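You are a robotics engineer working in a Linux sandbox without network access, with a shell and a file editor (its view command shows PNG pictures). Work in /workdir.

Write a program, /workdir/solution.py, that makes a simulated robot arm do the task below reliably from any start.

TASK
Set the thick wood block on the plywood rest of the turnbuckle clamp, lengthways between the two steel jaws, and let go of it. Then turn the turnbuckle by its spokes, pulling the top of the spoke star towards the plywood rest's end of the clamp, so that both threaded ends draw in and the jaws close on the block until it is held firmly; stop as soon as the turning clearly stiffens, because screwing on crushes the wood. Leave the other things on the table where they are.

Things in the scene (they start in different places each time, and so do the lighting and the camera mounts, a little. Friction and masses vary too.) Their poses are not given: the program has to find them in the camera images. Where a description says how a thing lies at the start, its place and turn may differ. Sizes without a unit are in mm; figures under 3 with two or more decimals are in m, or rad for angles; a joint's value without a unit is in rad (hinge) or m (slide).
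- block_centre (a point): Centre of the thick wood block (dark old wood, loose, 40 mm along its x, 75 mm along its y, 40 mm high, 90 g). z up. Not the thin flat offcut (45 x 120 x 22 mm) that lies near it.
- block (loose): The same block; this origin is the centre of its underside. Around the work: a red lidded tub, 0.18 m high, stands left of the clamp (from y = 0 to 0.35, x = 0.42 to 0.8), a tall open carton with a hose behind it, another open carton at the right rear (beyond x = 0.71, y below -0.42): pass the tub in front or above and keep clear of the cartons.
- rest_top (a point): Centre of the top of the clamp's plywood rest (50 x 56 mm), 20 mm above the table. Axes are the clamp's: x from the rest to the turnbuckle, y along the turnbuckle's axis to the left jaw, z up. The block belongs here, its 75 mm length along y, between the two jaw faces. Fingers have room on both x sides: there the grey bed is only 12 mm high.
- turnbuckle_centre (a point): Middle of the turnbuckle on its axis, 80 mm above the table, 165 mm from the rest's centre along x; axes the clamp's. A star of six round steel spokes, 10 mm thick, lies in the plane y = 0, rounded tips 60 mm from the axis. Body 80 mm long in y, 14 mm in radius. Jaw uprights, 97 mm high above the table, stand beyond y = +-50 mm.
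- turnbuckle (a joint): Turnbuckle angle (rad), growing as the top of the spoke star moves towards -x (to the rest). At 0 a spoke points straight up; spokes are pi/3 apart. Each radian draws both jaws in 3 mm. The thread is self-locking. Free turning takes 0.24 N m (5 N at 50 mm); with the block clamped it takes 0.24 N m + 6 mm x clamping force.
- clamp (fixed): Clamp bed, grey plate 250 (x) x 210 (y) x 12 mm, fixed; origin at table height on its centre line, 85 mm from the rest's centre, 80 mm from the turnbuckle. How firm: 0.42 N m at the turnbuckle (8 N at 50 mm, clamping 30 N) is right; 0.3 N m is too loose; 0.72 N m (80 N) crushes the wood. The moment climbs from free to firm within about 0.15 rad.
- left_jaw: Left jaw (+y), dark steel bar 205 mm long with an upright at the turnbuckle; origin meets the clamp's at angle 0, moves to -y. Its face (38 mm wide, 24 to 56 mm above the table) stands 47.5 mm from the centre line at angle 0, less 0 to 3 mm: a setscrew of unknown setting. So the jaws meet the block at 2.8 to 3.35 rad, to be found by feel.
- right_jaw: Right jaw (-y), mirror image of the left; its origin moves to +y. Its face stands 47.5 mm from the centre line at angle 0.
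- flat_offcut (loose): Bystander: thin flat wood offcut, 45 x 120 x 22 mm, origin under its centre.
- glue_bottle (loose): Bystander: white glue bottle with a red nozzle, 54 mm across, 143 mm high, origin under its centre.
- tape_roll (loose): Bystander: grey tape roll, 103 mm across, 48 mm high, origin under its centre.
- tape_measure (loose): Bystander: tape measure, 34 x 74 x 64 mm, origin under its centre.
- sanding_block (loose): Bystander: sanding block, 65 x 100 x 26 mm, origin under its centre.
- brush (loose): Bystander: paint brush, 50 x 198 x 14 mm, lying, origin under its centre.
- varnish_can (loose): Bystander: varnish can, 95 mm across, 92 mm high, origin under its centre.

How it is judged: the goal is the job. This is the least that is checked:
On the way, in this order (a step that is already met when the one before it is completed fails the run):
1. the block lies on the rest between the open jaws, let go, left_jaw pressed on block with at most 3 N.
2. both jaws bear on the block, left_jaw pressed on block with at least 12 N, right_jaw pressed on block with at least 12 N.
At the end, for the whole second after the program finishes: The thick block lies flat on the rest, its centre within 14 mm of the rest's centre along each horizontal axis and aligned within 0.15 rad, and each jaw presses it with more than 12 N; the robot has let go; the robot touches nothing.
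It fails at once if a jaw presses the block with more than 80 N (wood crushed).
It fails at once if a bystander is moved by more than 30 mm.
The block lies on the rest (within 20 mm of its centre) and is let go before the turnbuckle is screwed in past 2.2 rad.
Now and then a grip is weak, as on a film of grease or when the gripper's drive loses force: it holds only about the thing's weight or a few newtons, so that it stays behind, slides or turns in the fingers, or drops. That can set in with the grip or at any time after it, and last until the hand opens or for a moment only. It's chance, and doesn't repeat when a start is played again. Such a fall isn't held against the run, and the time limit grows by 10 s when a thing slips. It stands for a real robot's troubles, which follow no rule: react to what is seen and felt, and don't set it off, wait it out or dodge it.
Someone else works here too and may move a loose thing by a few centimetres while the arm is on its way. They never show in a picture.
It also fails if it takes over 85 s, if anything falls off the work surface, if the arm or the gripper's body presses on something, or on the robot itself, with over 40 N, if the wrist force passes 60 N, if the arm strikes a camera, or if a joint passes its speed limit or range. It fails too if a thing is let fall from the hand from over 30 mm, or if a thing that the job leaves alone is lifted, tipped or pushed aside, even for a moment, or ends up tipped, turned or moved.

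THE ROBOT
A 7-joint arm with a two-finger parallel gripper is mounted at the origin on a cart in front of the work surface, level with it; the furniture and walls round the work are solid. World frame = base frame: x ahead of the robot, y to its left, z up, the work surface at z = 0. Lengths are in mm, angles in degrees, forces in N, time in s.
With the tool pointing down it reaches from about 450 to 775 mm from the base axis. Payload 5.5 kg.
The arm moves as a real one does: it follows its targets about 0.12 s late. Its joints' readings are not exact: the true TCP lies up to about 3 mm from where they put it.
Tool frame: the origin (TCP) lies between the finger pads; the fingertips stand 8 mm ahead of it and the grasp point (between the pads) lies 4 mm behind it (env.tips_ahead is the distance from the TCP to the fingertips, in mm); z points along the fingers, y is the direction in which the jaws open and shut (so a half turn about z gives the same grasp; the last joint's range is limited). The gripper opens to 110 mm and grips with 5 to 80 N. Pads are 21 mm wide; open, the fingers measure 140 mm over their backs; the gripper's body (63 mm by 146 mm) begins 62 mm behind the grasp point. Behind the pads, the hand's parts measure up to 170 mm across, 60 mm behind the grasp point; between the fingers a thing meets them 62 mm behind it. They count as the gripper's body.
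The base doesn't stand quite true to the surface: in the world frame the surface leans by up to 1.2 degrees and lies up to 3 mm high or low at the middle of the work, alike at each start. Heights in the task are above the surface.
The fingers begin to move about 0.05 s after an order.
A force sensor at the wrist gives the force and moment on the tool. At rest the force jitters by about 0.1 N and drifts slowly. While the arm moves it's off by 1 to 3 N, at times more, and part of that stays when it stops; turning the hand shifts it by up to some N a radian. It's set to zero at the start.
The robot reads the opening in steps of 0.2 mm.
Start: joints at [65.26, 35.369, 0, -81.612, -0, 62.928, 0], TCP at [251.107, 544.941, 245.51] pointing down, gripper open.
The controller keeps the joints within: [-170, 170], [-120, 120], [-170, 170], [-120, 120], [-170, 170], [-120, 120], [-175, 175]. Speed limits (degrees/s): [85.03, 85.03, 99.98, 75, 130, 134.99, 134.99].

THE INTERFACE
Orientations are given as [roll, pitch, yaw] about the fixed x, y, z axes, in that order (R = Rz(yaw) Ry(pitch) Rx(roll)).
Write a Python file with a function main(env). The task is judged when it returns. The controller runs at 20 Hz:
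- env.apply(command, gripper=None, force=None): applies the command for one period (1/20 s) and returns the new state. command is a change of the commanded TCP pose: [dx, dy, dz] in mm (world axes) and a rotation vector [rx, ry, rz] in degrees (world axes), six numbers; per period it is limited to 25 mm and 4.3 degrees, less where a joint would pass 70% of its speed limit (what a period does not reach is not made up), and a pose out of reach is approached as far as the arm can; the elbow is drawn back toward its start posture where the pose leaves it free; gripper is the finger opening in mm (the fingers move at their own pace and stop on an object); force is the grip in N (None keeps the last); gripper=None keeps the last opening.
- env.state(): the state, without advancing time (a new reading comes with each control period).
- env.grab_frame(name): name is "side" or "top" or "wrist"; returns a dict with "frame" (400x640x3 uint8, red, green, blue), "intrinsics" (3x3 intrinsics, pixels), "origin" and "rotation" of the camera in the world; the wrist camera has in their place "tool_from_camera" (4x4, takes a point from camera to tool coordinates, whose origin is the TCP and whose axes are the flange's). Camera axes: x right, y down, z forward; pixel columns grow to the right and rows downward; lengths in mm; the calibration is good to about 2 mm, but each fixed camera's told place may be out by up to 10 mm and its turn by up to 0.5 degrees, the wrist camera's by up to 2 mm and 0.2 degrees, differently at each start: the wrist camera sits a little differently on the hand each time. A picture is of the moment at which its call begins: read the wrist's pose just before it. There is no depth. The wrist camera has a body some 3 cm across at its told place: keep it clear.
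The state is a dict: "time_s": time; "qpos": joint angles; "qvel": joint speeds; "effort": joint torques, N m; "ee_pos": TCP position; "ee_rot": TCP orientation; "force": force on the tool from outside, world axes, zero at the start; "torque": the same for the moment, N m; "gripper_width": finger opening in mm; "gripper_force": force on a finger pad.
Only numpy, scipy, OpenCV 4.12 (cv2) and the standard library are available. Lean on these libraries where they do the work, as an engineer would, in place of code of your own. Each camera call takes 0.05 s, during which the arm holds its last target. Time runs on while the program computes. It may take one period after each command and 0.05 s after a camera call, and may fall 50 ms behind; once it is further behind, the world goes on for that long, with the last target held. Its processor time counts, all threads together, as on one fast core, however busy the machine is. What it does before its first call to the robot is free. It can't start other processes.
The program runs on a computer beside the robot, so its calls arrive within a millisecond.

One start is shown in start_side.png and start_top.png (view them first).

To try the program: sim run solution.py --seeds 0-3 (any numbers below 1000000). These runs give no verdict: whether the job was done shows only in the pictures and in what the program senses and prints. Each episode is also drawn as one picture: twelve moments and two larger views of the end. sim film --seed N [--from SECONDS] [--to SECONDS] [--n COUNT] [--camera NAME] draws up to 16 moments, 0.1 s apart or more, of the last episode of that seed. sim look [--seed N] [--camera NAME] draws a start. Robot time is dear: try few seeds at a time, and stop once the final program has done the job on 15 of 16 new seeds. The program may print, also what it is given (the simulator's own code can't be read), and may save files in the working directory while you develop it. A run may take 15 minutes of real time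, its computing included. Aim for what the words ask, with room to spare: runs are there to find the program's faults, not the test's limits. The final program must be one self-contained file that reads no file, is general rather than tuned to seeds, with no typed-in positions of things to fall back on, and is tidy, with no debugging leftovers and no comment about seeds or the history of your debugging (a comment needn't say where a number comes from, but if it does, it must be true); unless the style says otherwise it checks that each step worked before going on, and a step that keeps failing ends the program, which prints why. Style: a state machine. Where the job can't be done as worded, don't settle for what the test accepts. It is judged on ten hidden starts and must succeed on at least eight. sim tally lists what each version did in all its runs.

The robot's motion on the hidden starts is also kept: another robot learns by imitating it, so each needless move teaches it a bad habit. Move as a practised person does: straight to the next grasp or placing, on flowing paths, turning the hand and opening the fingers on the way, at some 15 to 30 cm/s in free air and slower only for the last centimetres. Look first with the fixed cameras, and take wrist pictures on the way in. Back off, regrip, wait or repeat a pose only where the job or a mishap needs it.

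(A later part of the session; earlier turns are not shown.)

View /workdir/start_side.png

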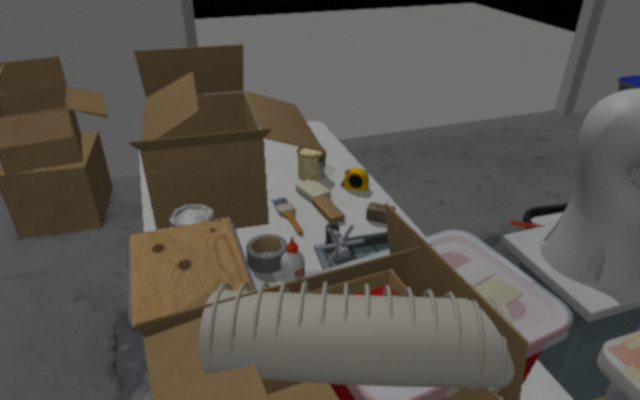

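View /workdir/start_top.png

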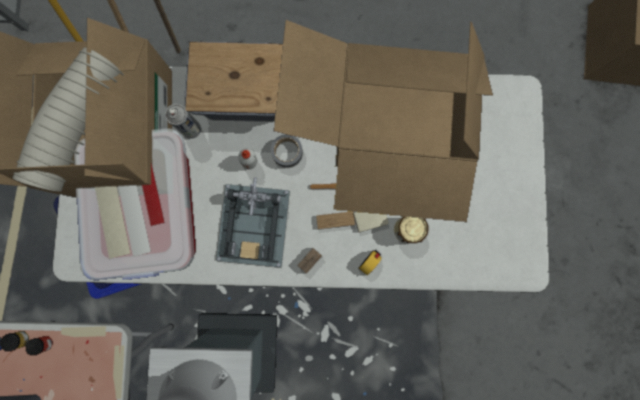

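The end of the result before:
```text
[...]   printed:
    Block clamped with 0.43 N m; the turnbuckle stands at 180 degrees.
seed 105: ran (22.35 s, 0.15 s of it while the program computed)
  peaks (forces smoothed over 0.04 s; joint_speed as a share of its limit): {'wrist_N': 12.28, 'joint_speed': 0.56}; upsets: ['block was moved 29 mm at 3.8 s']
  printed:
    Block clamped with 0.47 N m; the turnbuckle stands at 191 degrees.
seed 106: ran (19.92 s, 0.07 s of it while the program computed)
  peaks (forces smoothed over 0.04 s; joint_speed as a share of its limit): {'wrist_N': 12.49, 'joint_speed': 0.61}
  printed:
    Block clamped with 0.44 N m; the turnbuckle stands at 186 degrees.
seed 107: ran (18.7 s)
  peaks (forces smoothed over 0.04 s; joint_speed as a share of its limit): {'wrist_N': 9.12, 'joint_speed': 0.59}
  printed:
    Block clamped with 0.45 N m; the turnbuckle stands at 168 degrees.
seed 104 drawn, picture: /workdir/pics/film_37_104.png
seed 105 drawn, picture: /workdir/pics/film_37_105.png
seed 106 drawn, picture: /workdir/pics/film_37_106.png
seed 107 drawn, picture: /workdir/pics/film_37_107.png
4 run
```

```bash
cd /workdir && sim run solution.py --seeds 108-111
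```

```text
seed 108: ran (22.5 s, 0.05 s of it while the program computed)
  peaks (forces smoothed over 0.04 s; joint_speed as a share of its limit): {'wrist_N': 9.62, 'joint_speed': 0.59}; upsets: ['block was moved 27 mm at 3.7 s']
  printed:
    Block clamped with 0.45 N m; the turnbuckle stands at 172 degrees.
seed 109: ran (23.45 s)
  peaks (forces smoothed over 0.04 s; joint_speed as a share of its limit): {'wrist_N': 10.79, 'joint_speed': 0.7}
  printed:
    Block clamped with 0.46 N m; the turnbuckle stands at 194 degrees.
seed 110: ran (19.6 s)
  peaks (forces smoothed over 0.04 s; joint_speed as a share of its limit): {'wrist_N': 11.29, 'joint_speed': 0.51}
  printed:
    Block clamped with 0.44 N m; the turnbuckle stands at 175 degrees.
seed 111: ran (17.75 s)
  peaks (forces smoothed over 0.04 s; joint_speed as a share of its limit): {'wrist_N': 10.81, 'joint_speed': 0.59}
  printed:
    Block clamped with 0.45 N m; the turnbuckle stands at 167 degrees.
seed 108 drawn, picture: /workdir/pics/film_41_108.png
seed 109 drawn, picture: /workdir/pics/film_41_109.png
seed 110 drawn, picture: /workdir/pics/film_41_110.png
seed 111 drawn, picture: /workdir/pics/film_41_111.png
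4 run
```

```bash
cd /workdir && sim run solution.py --seeds 112-115; sim tally | tail -8; python3 - <<'E'
import cv2,glob,numpy as np
ims=[]
for s in range(100,116):
    im=cv2.imread(sorted(glob.glob('pics/film_*_%d.png'%s))[-1])[675:1125,:600].copy()
    cv2.putText(im,str(s),(10,440),0,1.2,(0,255,255),3); ims.append(cv2.resize(im,(480,360),interpolation=cv2.INTER_AREA))
cv2.imwrite('m.png',np.vstack([np.hstack(ims[i:i+4]) for i in range(0,16,4)]))
E
```

View /workdir/m.png

```text
seed 112: ran (21.65 s)
  peaks (forces smoothed over 0.04 s; joint_speed as a share of its limit): {'wrist_N': 10.62, 'joint_speed': 0.6}
  printed:
    Block clamped with 0.45 N m; the turnbuckle stands at 194 degrees.
seed 113: ran (25.55 s, 0.05 s of it while the program computed)
  peaks (forces smoothed over 0.04 s; joint_speed as a share of its limit): {'wrist_N': 12.36, 'joint_speed': 0.55}
  printed:
    Block clamped with 0.44 N m; the turnbuckle stands at 190 degrees.
seed 114: ran (21.4 s)
  peaks (forces smoothed over 0.04 s; joint_speed as a share of its limit): {'wrist_N': 12.39, 'joint_speed': 0.63}
  printed:
    Block clamped with 0.44 N m; the turnbuckle stands at 185 degrees.
seed 115: ran (21.07 s, 0.12 s of it while the program computed)
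  peaks (forces smoothed over 0.04 s; joint_speed as a share of its limit): {'wrist_N': 13.23, 'joint_speed': 0.53}
  printed:
    Block clamped with 0.46 N m; the turnbuckle stands at 192 degrees.
seed 112 drawn, picture: /workdir/pics/film_45_112.png
seed 113 drawn, picture: /workdir/pics/film_45_113.png
seed 114 drawn, picture: /workdir/pics/film_45_114.png
seed 115 drawn, picture: /workdir/pics/film_45_115.png
4 run
version 12, devi.py: 2 runs, on seeds 5,7; peak wrist force 18 N, highest fall 18 mm, largest shift of a thing to be left alone 4 mm
version 13, devi.py: 1 runs, on seeds 6; peak wrist force 10 N, highest fall 60 mm, largest shift of a thing to be left alone 4 mm
version 14, devi.py: 1 runs, on seeds 10; peak wrist force 66 N, highest fall 24 mm, largest shift of a thing to be left alone 4 mm
version 15, devi.py: 1 runs, on seeds 10; peak wrist force 5 N, highest fall 667 mm, largest shift of a thing to be left alone 4 mm
version 16, devi.py: 1 runs, on seeds 11; peak wrist force 12 N, highest fall 24 mm, largest shift of a thing to be left alone 4 mm
version 17, devi.py: 1 runs, on seeds 12; peak wrist force 34 N, highest fall 0 mm, largest shift of a thing to be left alone 4 mm
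version 18, devi.py: 1 runs, on seeds 12; peak wrist force 38 N, highest fall 0 mm, largest shift of a thing to be left alone 4 mm
version 19, solution.py as it stands: 16 runs, on seeds 100-115; peak wrist force 13 N, highest fall 3 mm, largest shift of a thing to be left alone 7 mm
```

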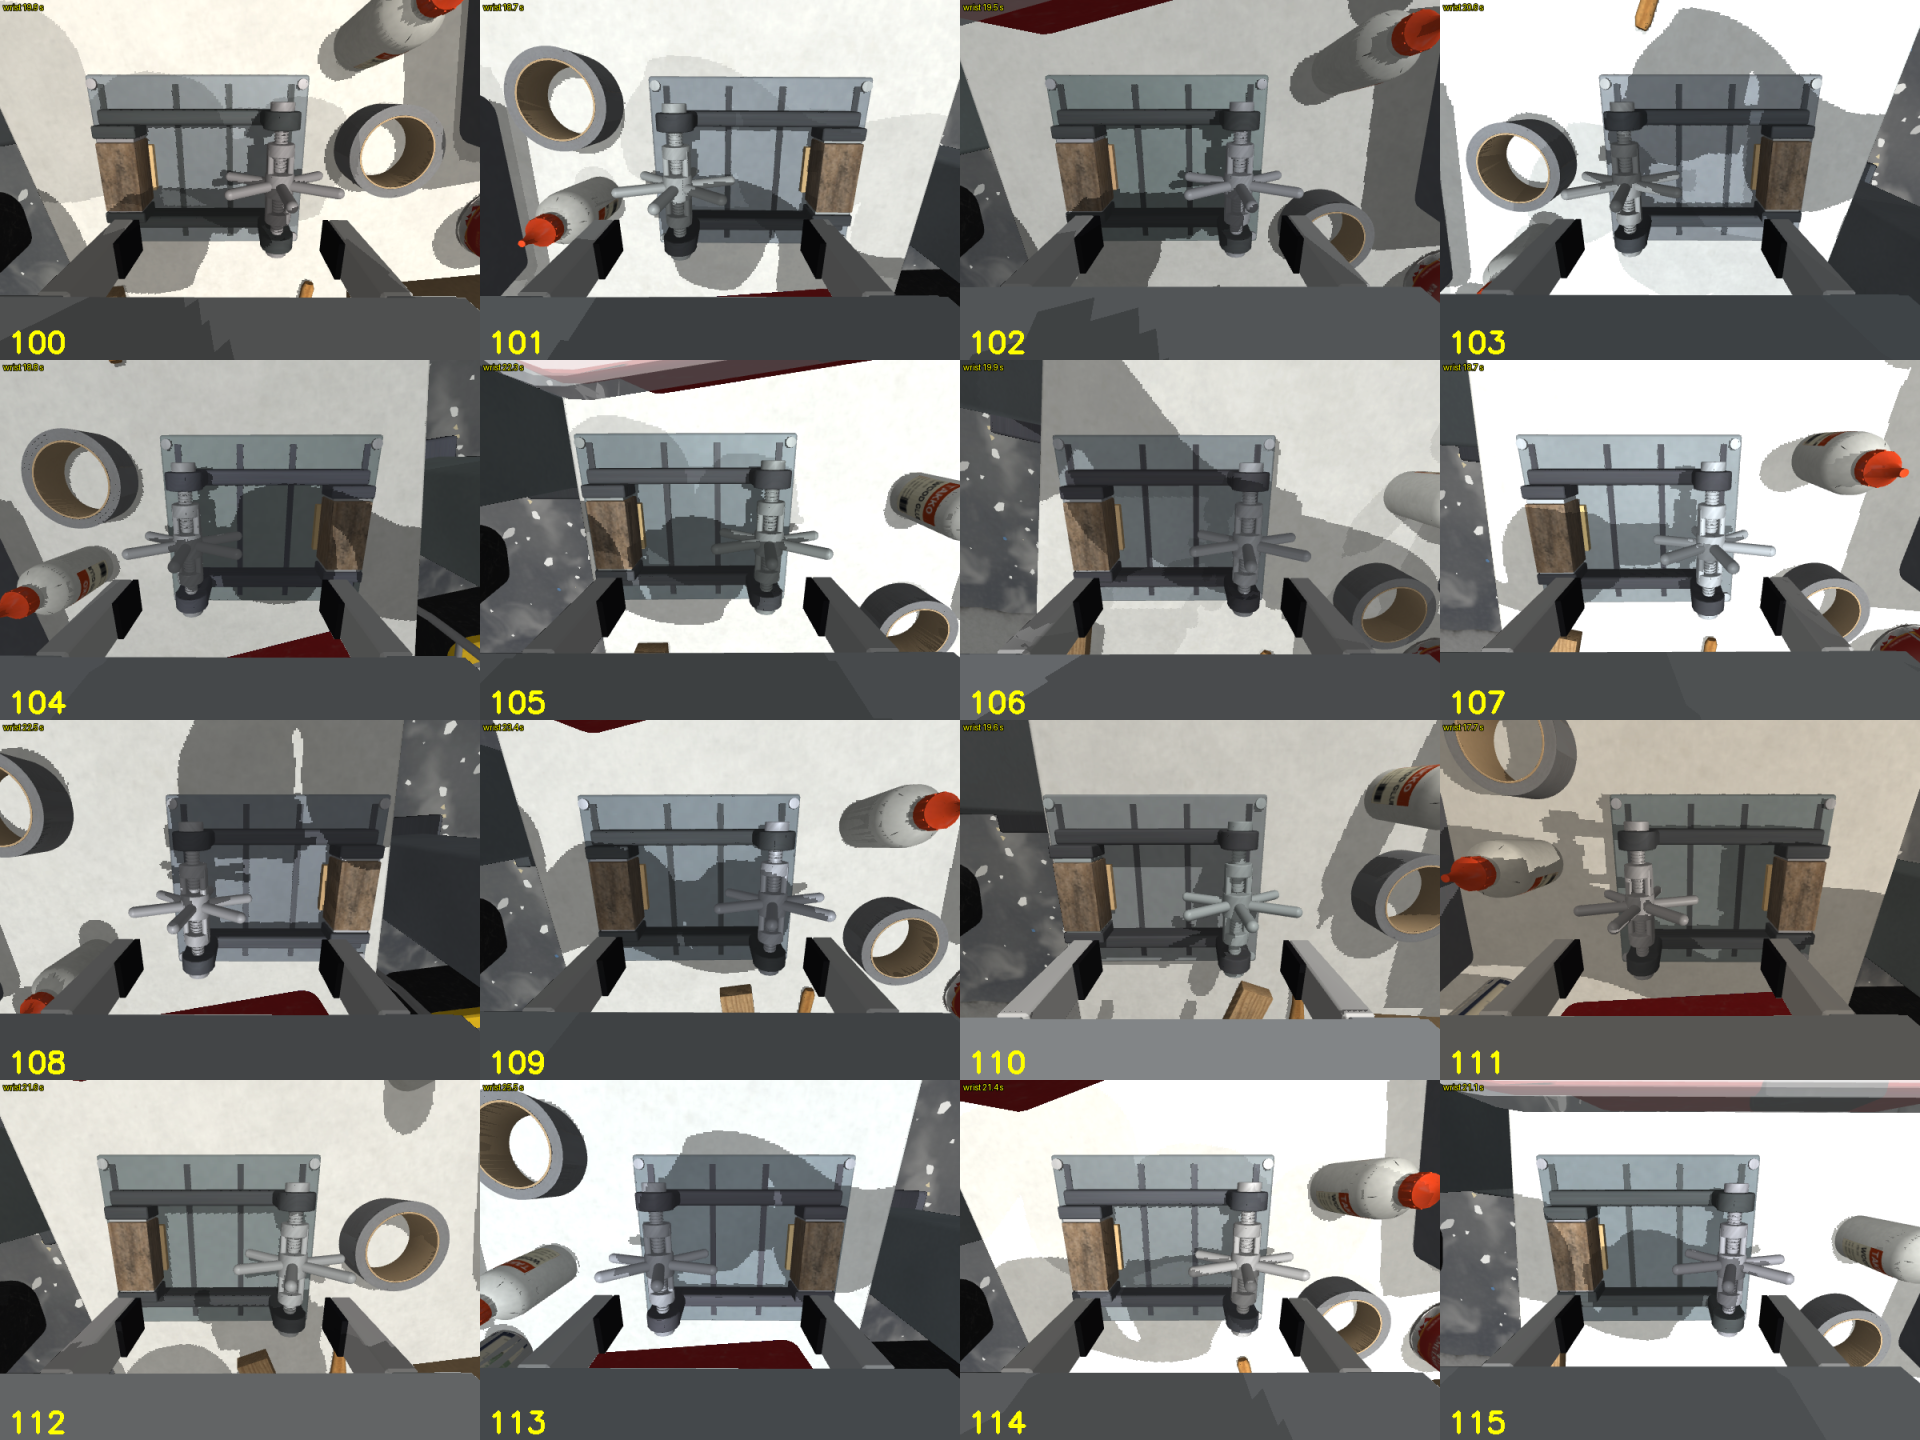

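```bash
cd /workdir && sim tally --help 2>&1 | head -20; sim film --help | head -20; sim film --seed 100 --n 2 --camera top; python3 -c "
import cv2,glob
f=sorted(glob.glob('pics/part_*_100.png'))[-1];print(f,cv2.imread(f).shape)"
```

```text
usage: sim tally [-h] [program]

positional arguments:
  program

options:
  -h, --help  show this help message and exit
usage: sim film [-h] [--seed SEED] [--from START] [--to STOP] [--n N]
                [--camera CAMERA]

options:
  -h, --help       show this help message and exit
  --seed SEED
  --from START
  --to STOP
  --n N
  --camera CAMERA
picture: /workdir/pics/part_2_100.png
pics/part_2_100.png (450, 1200, 3)
```

```bash
cd /workdir && for s in $(seq 101 115); do sim film --seed $s --n 2 --camera top; done >/dev/null; python3 - <<'E'
import cv2,glob,numpy as np
ims=[]
for s in range(100,116):
    im=cv2.imread(sorted(glob.glob('pics/part_*_%d.png'%s))[-1]);a,b=im[:,:600],im[:,600:]
    g=lambda x:cv2.cvtColor(x,cv2.COLOR_BGR2GRAY)
    o=np.dstack([g(a),g(a),g(b)])[110:340,130:490].copy();o=cv2.resize(o,None,fx=4/3,fy=4/3,interpolation=cv2.INTER_CUBIC)
    cv2.putText(o,str(s),(400,30),0,1,(0,255,255),2); ims.append(o)
cv2.imwrite('m.png',np.vstack([np.hstack(ims[i:i+4]) for i in range(0,16,4)]))
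E
```

View /workdir/m.png

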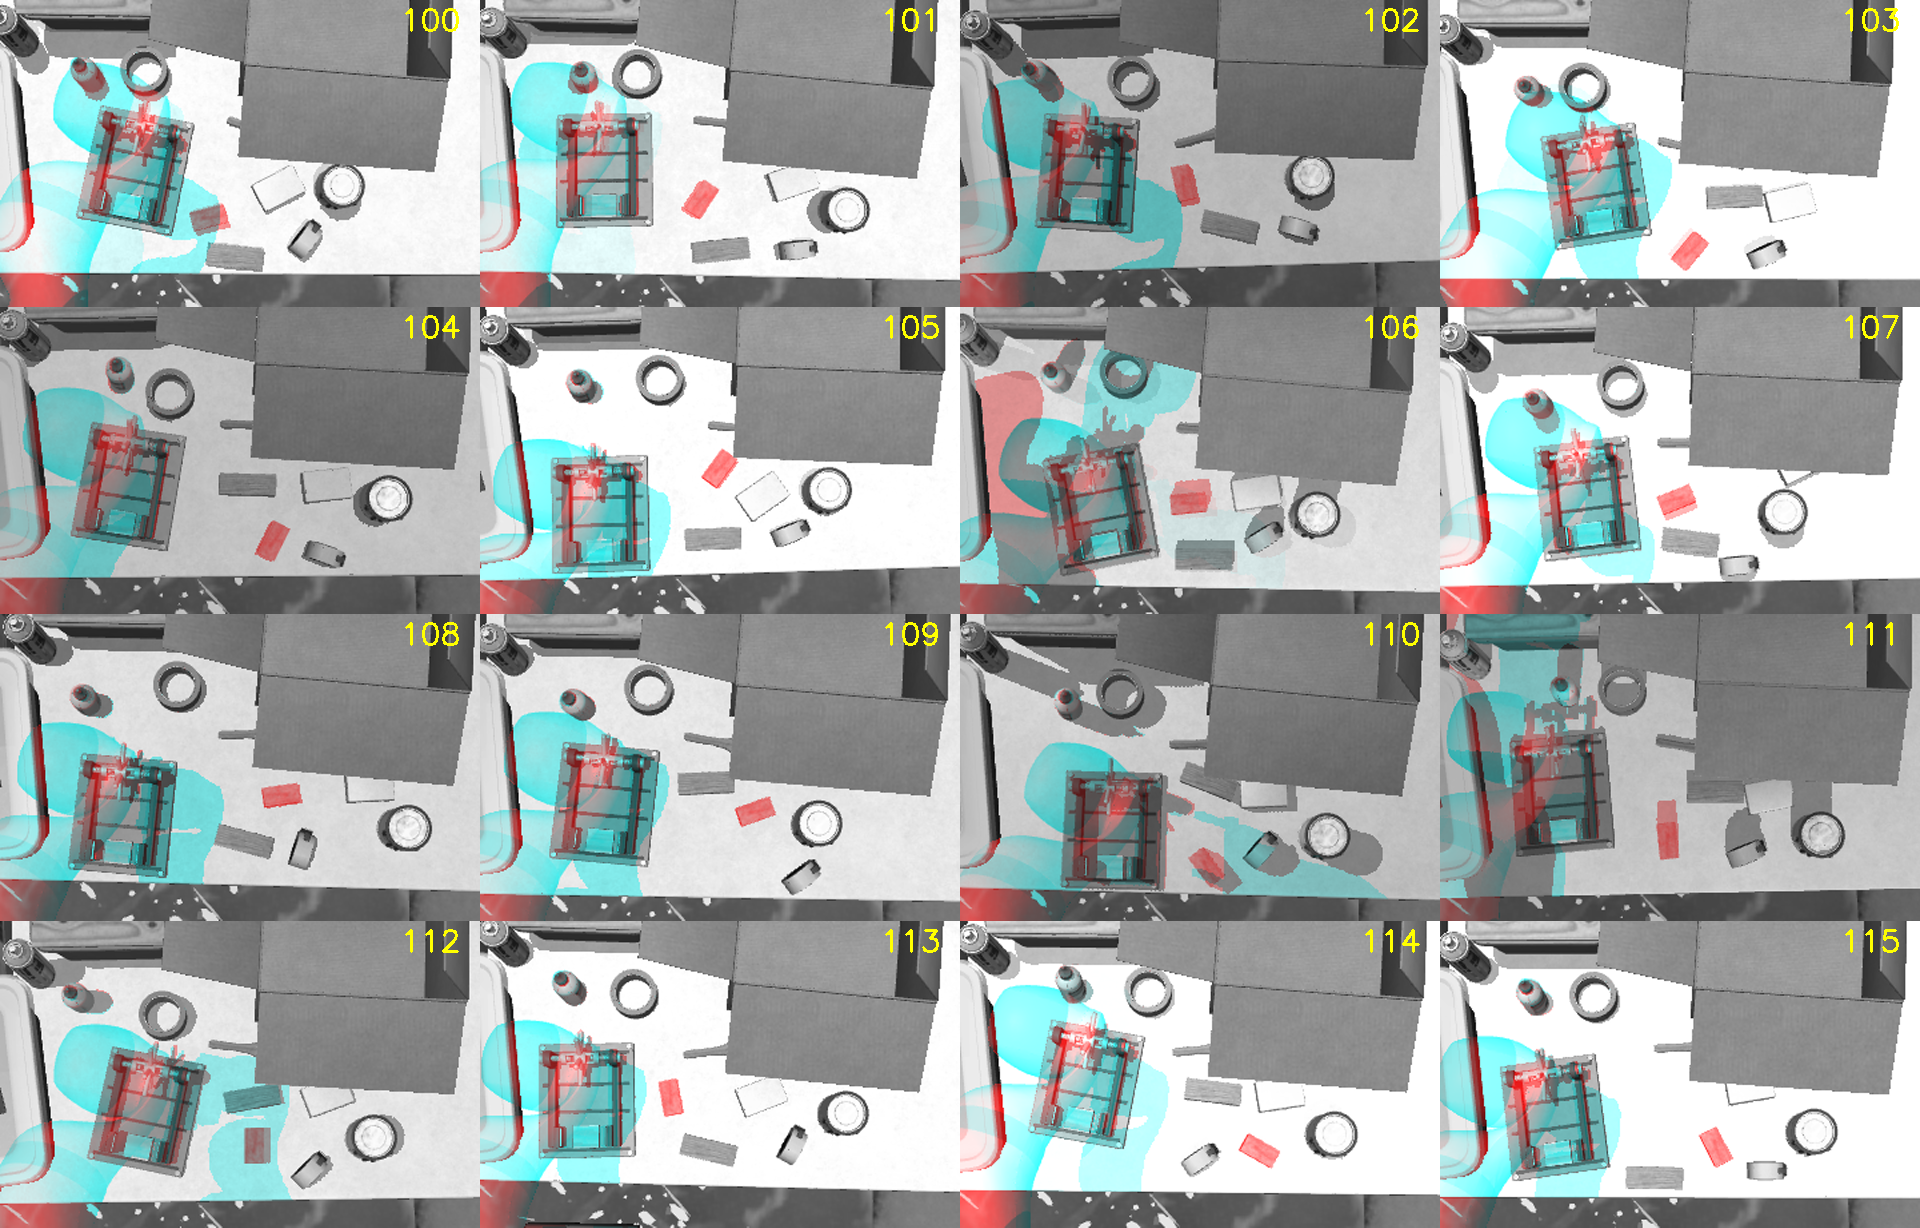

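```bash
cd /workdir && for s in $(seq 100 115); do sim film --seed $s --n 2 --from 0 --to 1.5 --camera top >/dev/null; done; python3 - <<'E'
import cv2,glob,numpy as np,os
rows=[]
for s in range(100,116):
    fs=sorted(glob.glob('pics/part_*_%d.png'%s),key=os.path.getmtime)
    e,f=cv2.imread(fs[-1]),cv2.imread(fs[-2])
    ims=[e[:,:600],e[:,600:],f[:,600:]]
    r=ims[0].astype(int);m=((r[...,2]-r[...,1]>45)&(r[...,2]>1.9*r[...,1]));m[:140]=0;m[200:]=0;m[:,:165]=0;m[:,230:]=0
    y,x=np.argwhere(m).mean(0).astype(int)
    o=np.hstack([cv2.resize(i[y-16:y+24,x-20:x+20],None,fx=4,fy=4,interpolation=cv2.INTER_CUBIC) for i in ims]).copy()
    for k in range(3): cv2.drawMarker(o,(80+160*k,64),(0,255,0),0,150,1)
    cv2.putText(o,str(s),(0,20),0,.7,(255,0,0),2);rows.append(o)
cv2.imwrite('m.png',np.vstack([np.hstack(rows[i:i+4]) for i in range(0,16,4)]))
E
```

View /workdir/m.png

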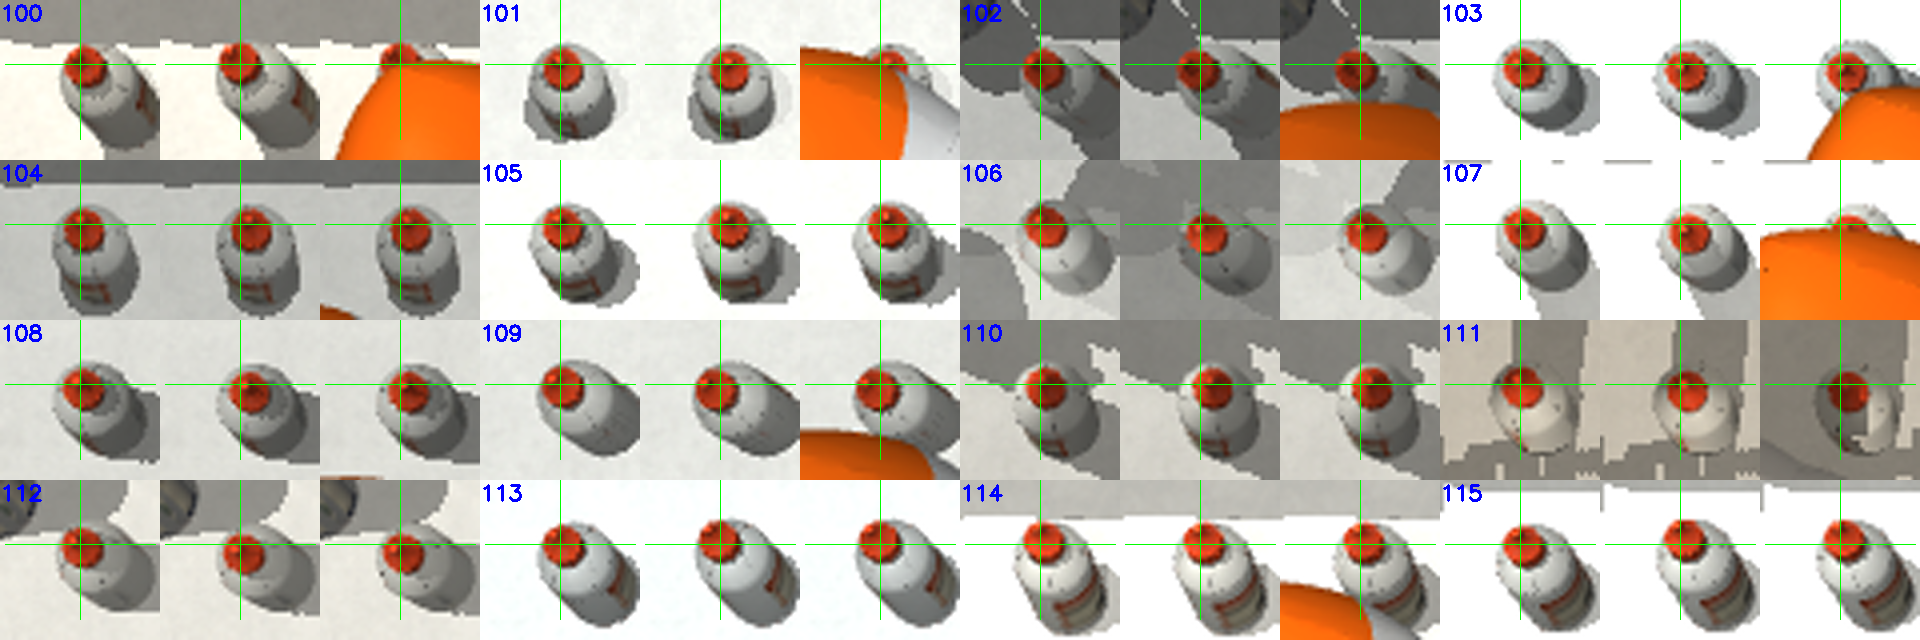

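```bash
cd /workdir && for s in $(seq 100 115); do sim film --seed $s --n 9 --from 4.2 --to 8.2 --camera wrist >/dev/null; done; python3 - <<'E'
import cv2,glob,numpy as np,os
rows=[]
for s in range(100,116):
    im=cv2.imread(sorted(glob.glob('pics/part_*_%d.png'%s),key=os.path.getmtime)[-1])
    h,w=im.shape[0]//3,im.shape[1]//3
    t=[cv2.resize(im[i*h:(i+1)*h,j*w:(j+1)*w],(300,225),interpolation=cv2.INTER_AREA) for i in range(3) for j in range(3)]
    o=np.hstack(t[1:7]).copy();cv2.putText(o,str(s),(0,215),0,.9,(0,255,255),2);rows.append(o)
print(im.shape)
cv2.imwrite('m.png',np.vstack(rows[:8]));cv2.imwrite('m2.png',np.vstack(rows[8:]))
E
```

View /workdir/m.png

View /workdir/m2.png

```text
(900, 1200, 3)
```

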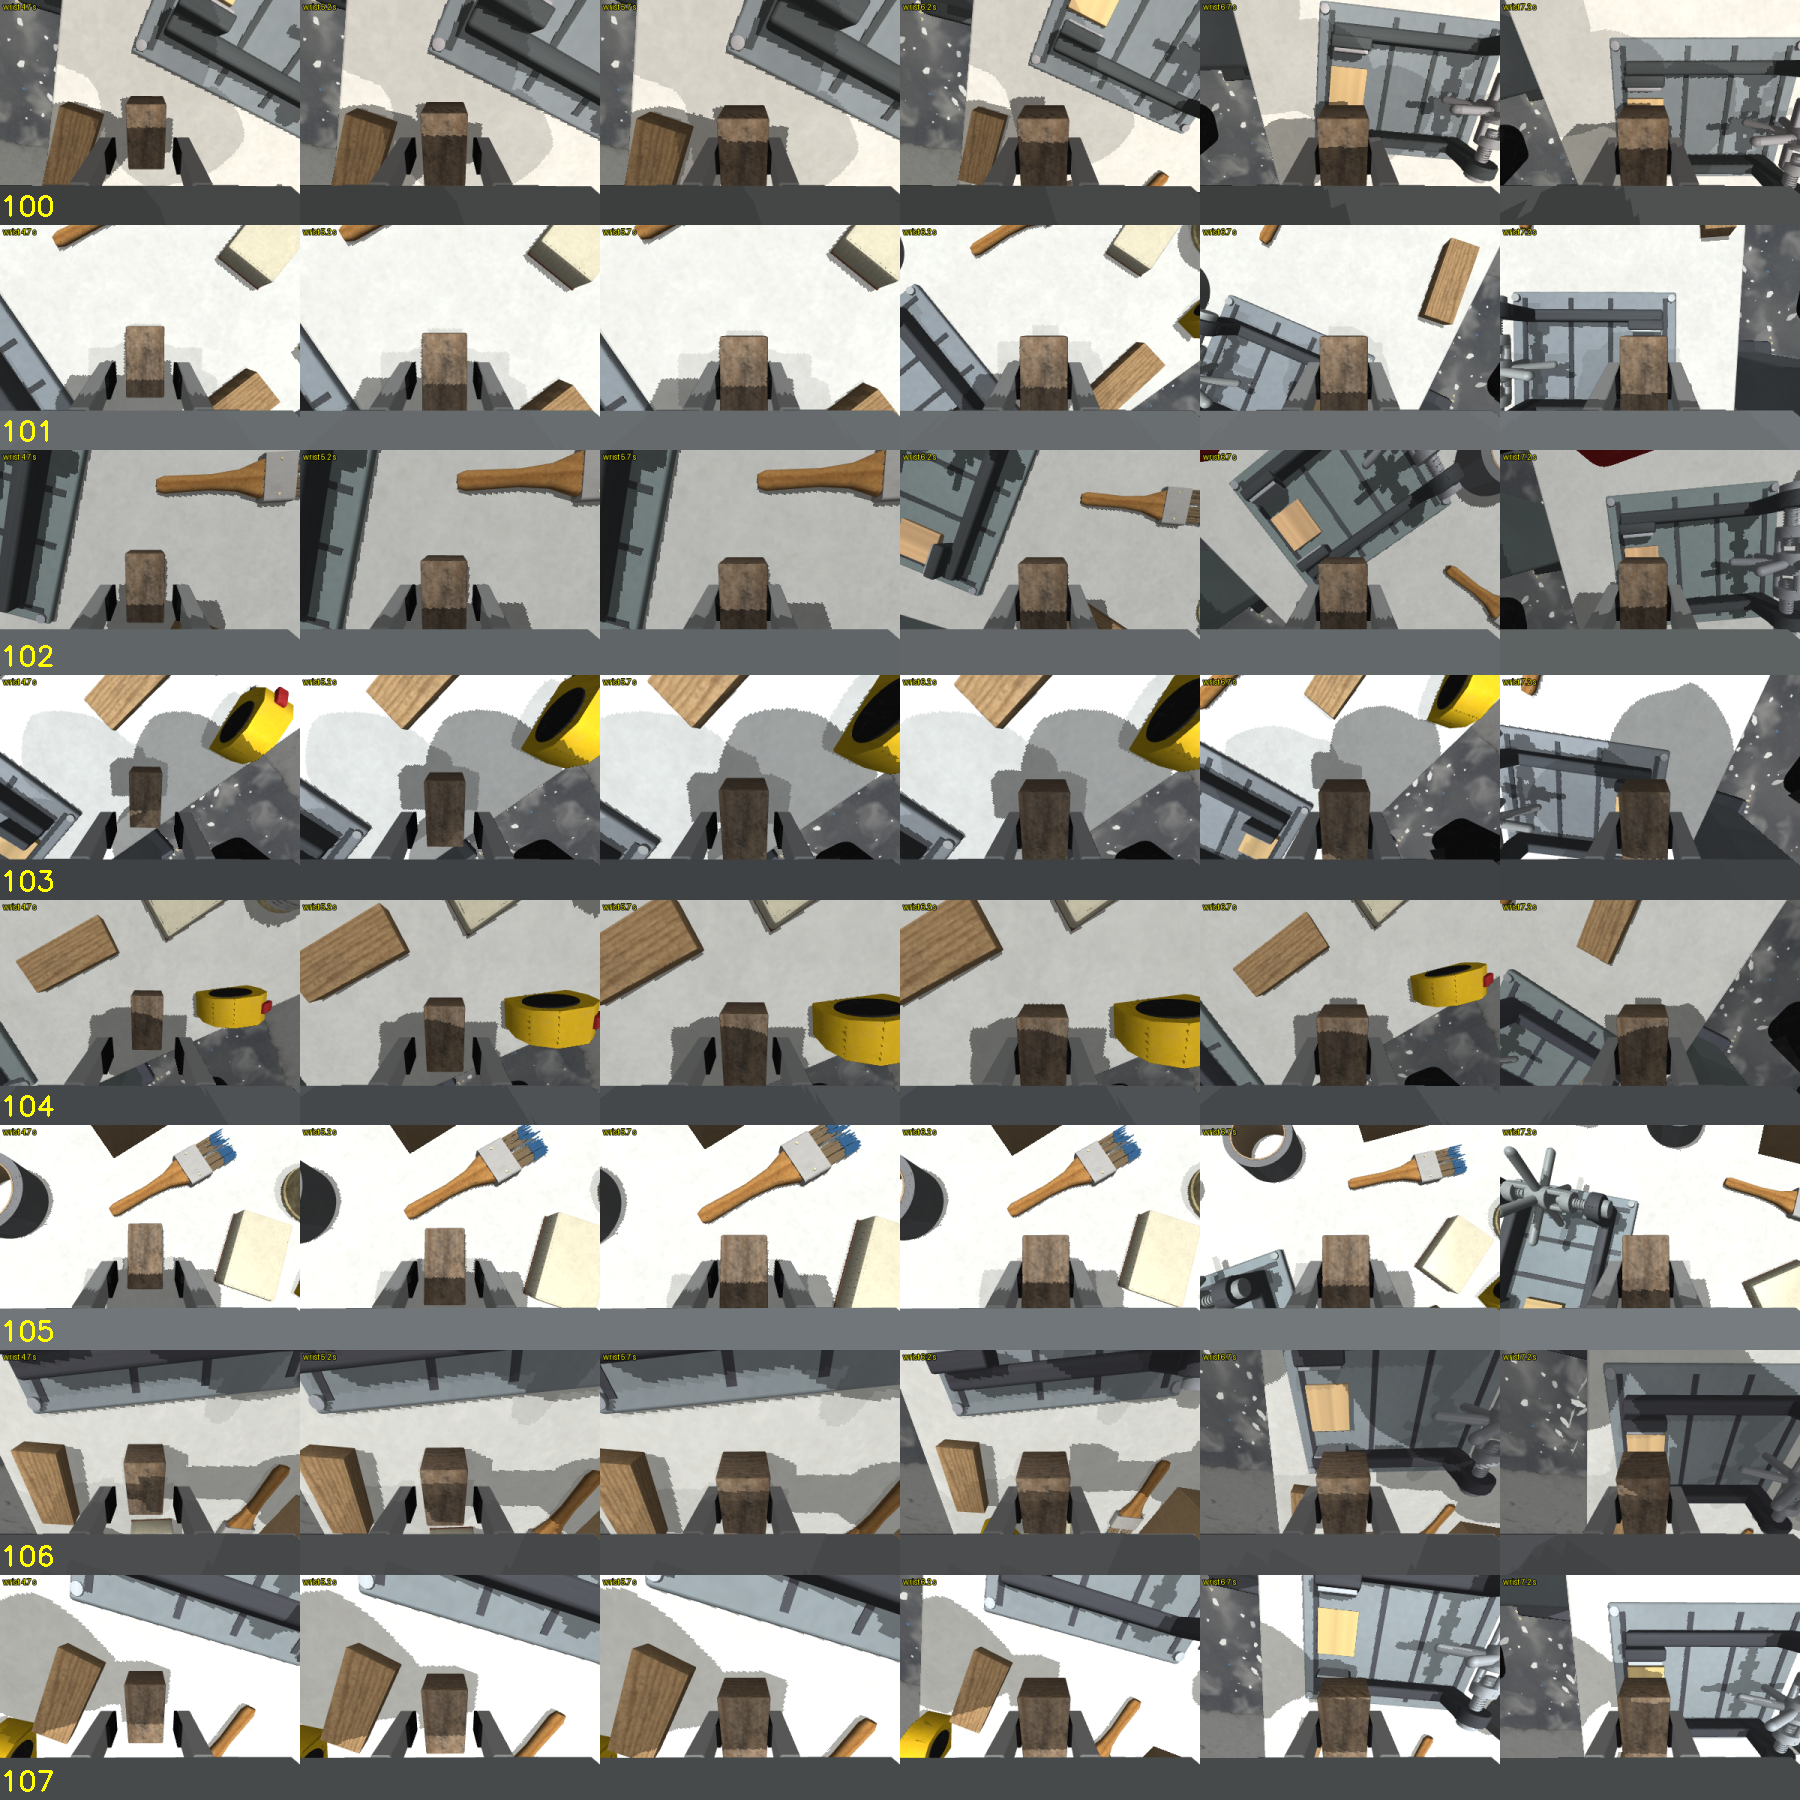

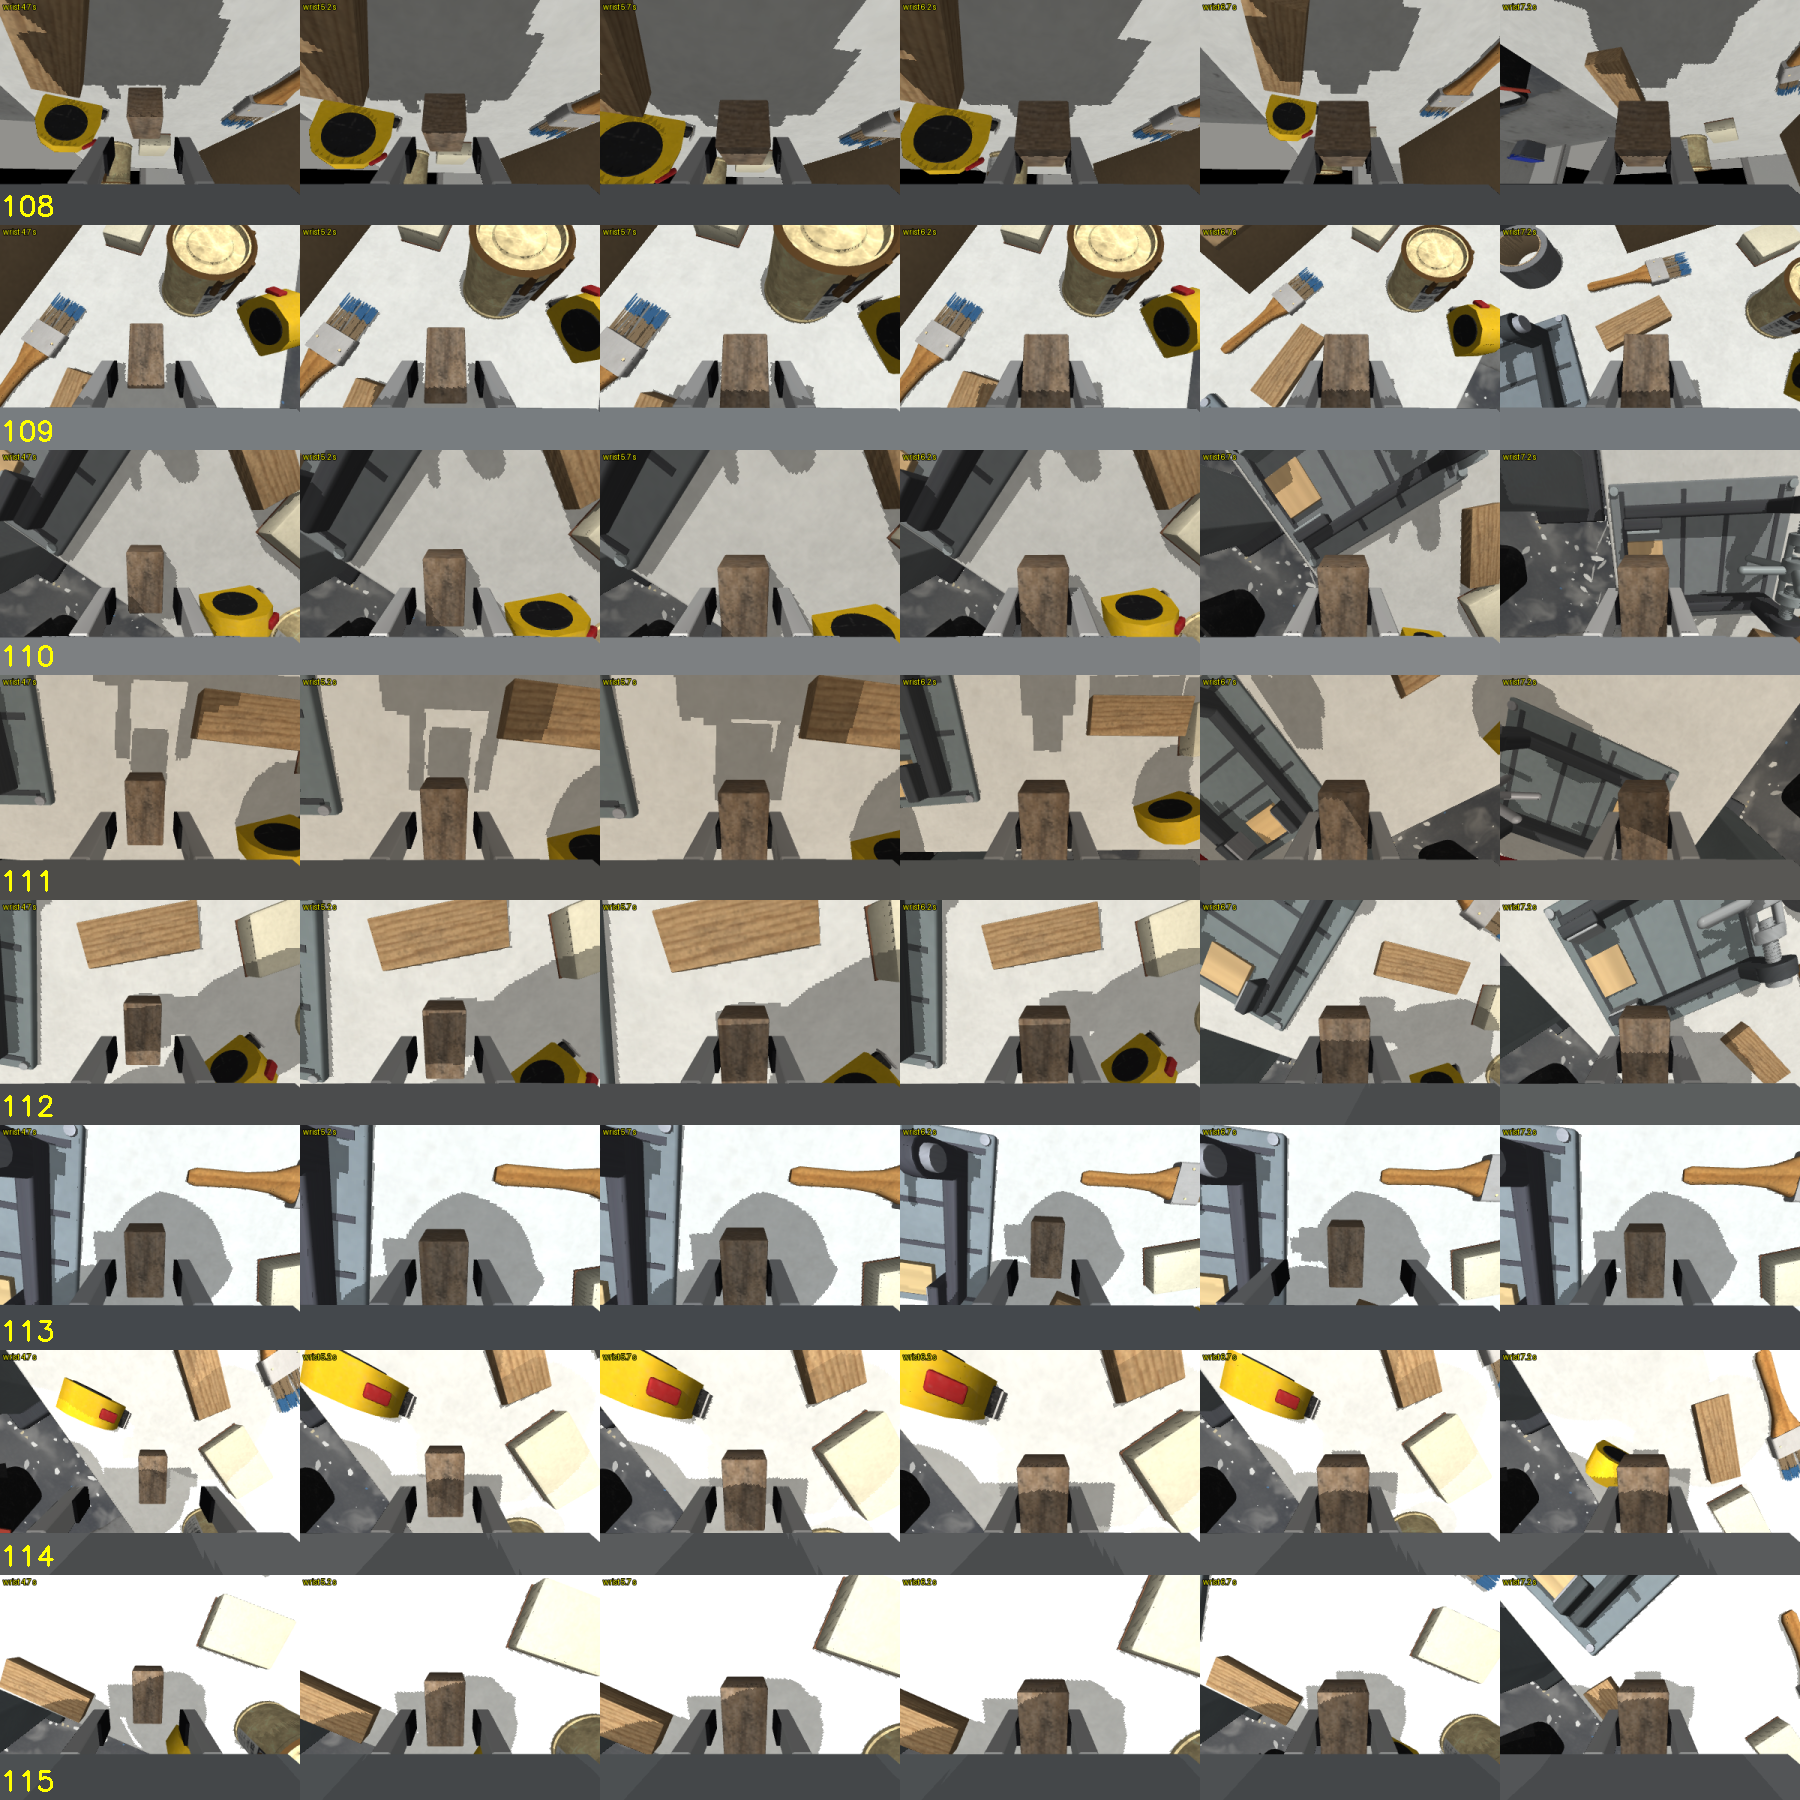

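```bash
cd /workdir && sim film --seed 108 --n 16 --from 3.6 --to 7.35 --camera side;  sim film --seed 108 --n 16 --from 3.6 --to 7.35 --camera wrist; ls -t pics | head -2; cp pics/$(ls -t pics | sed -n 2p) m.png; cp pics/$(ls -t pics | head -1) m2.png
```

View /workdir/m.png

View /workdir/m2.png

```text
picture: /workdir/pics/part_50_108.png
picture: /workdir/pics/part_51_108.png
part_51_108.png
part_50_108.png
```

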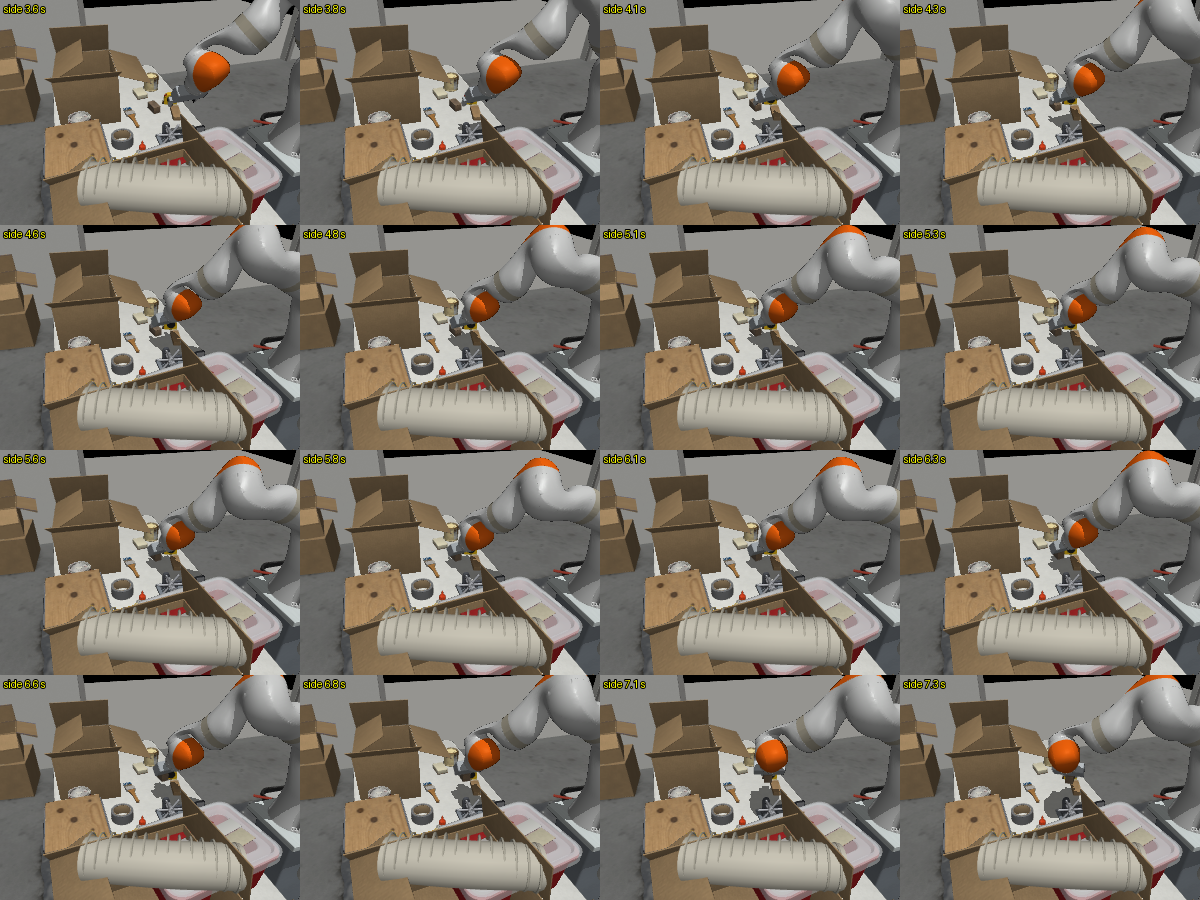

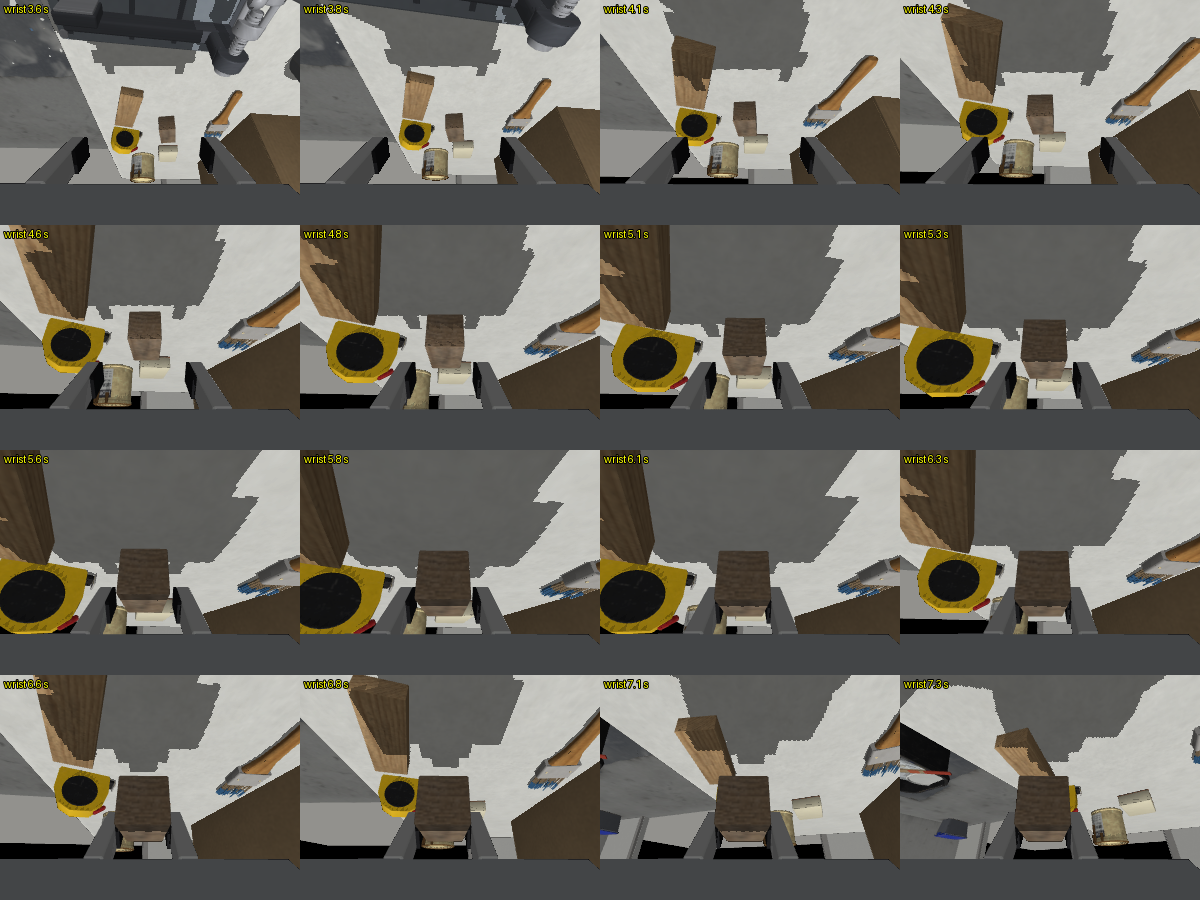

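```bash
cd /workdir && mkdir -p keep && cp pics/film_*_1[01]?.png keep/ && for s in $(seq 100 115); do for t in "1.5 6" "9 13"; do set -- $t; sim film --seed $s --n 2 --from $1 --to $2 --camera top >/dev/null; done; done; cat > idle.py <<'E'
def main(env):
    for _ in range(20):
        env.apply([0] * 6)
E
sim run idle.py --seeds 100-115 | tail -1; sim tally | tail -3
```

```text
16 run
version 18, devi.py: 1 runs, on seeds 12; peak wrist force 38 N, highest fall 0 mm, largest shift of a thing to be left alone 4 mm
version 19, solution.py as it stands: 16 runs, on seeds 100-115; peak wrist force 13 N, highest fall 3 mm, largest shift of a thing to be left alone 7 mm
version 20, idle.py: 16 runs, on seeds 100-115; peak wrist force 0 N, highest fall 0 mm, largest shift of a thing to be left alone 7 mm
```

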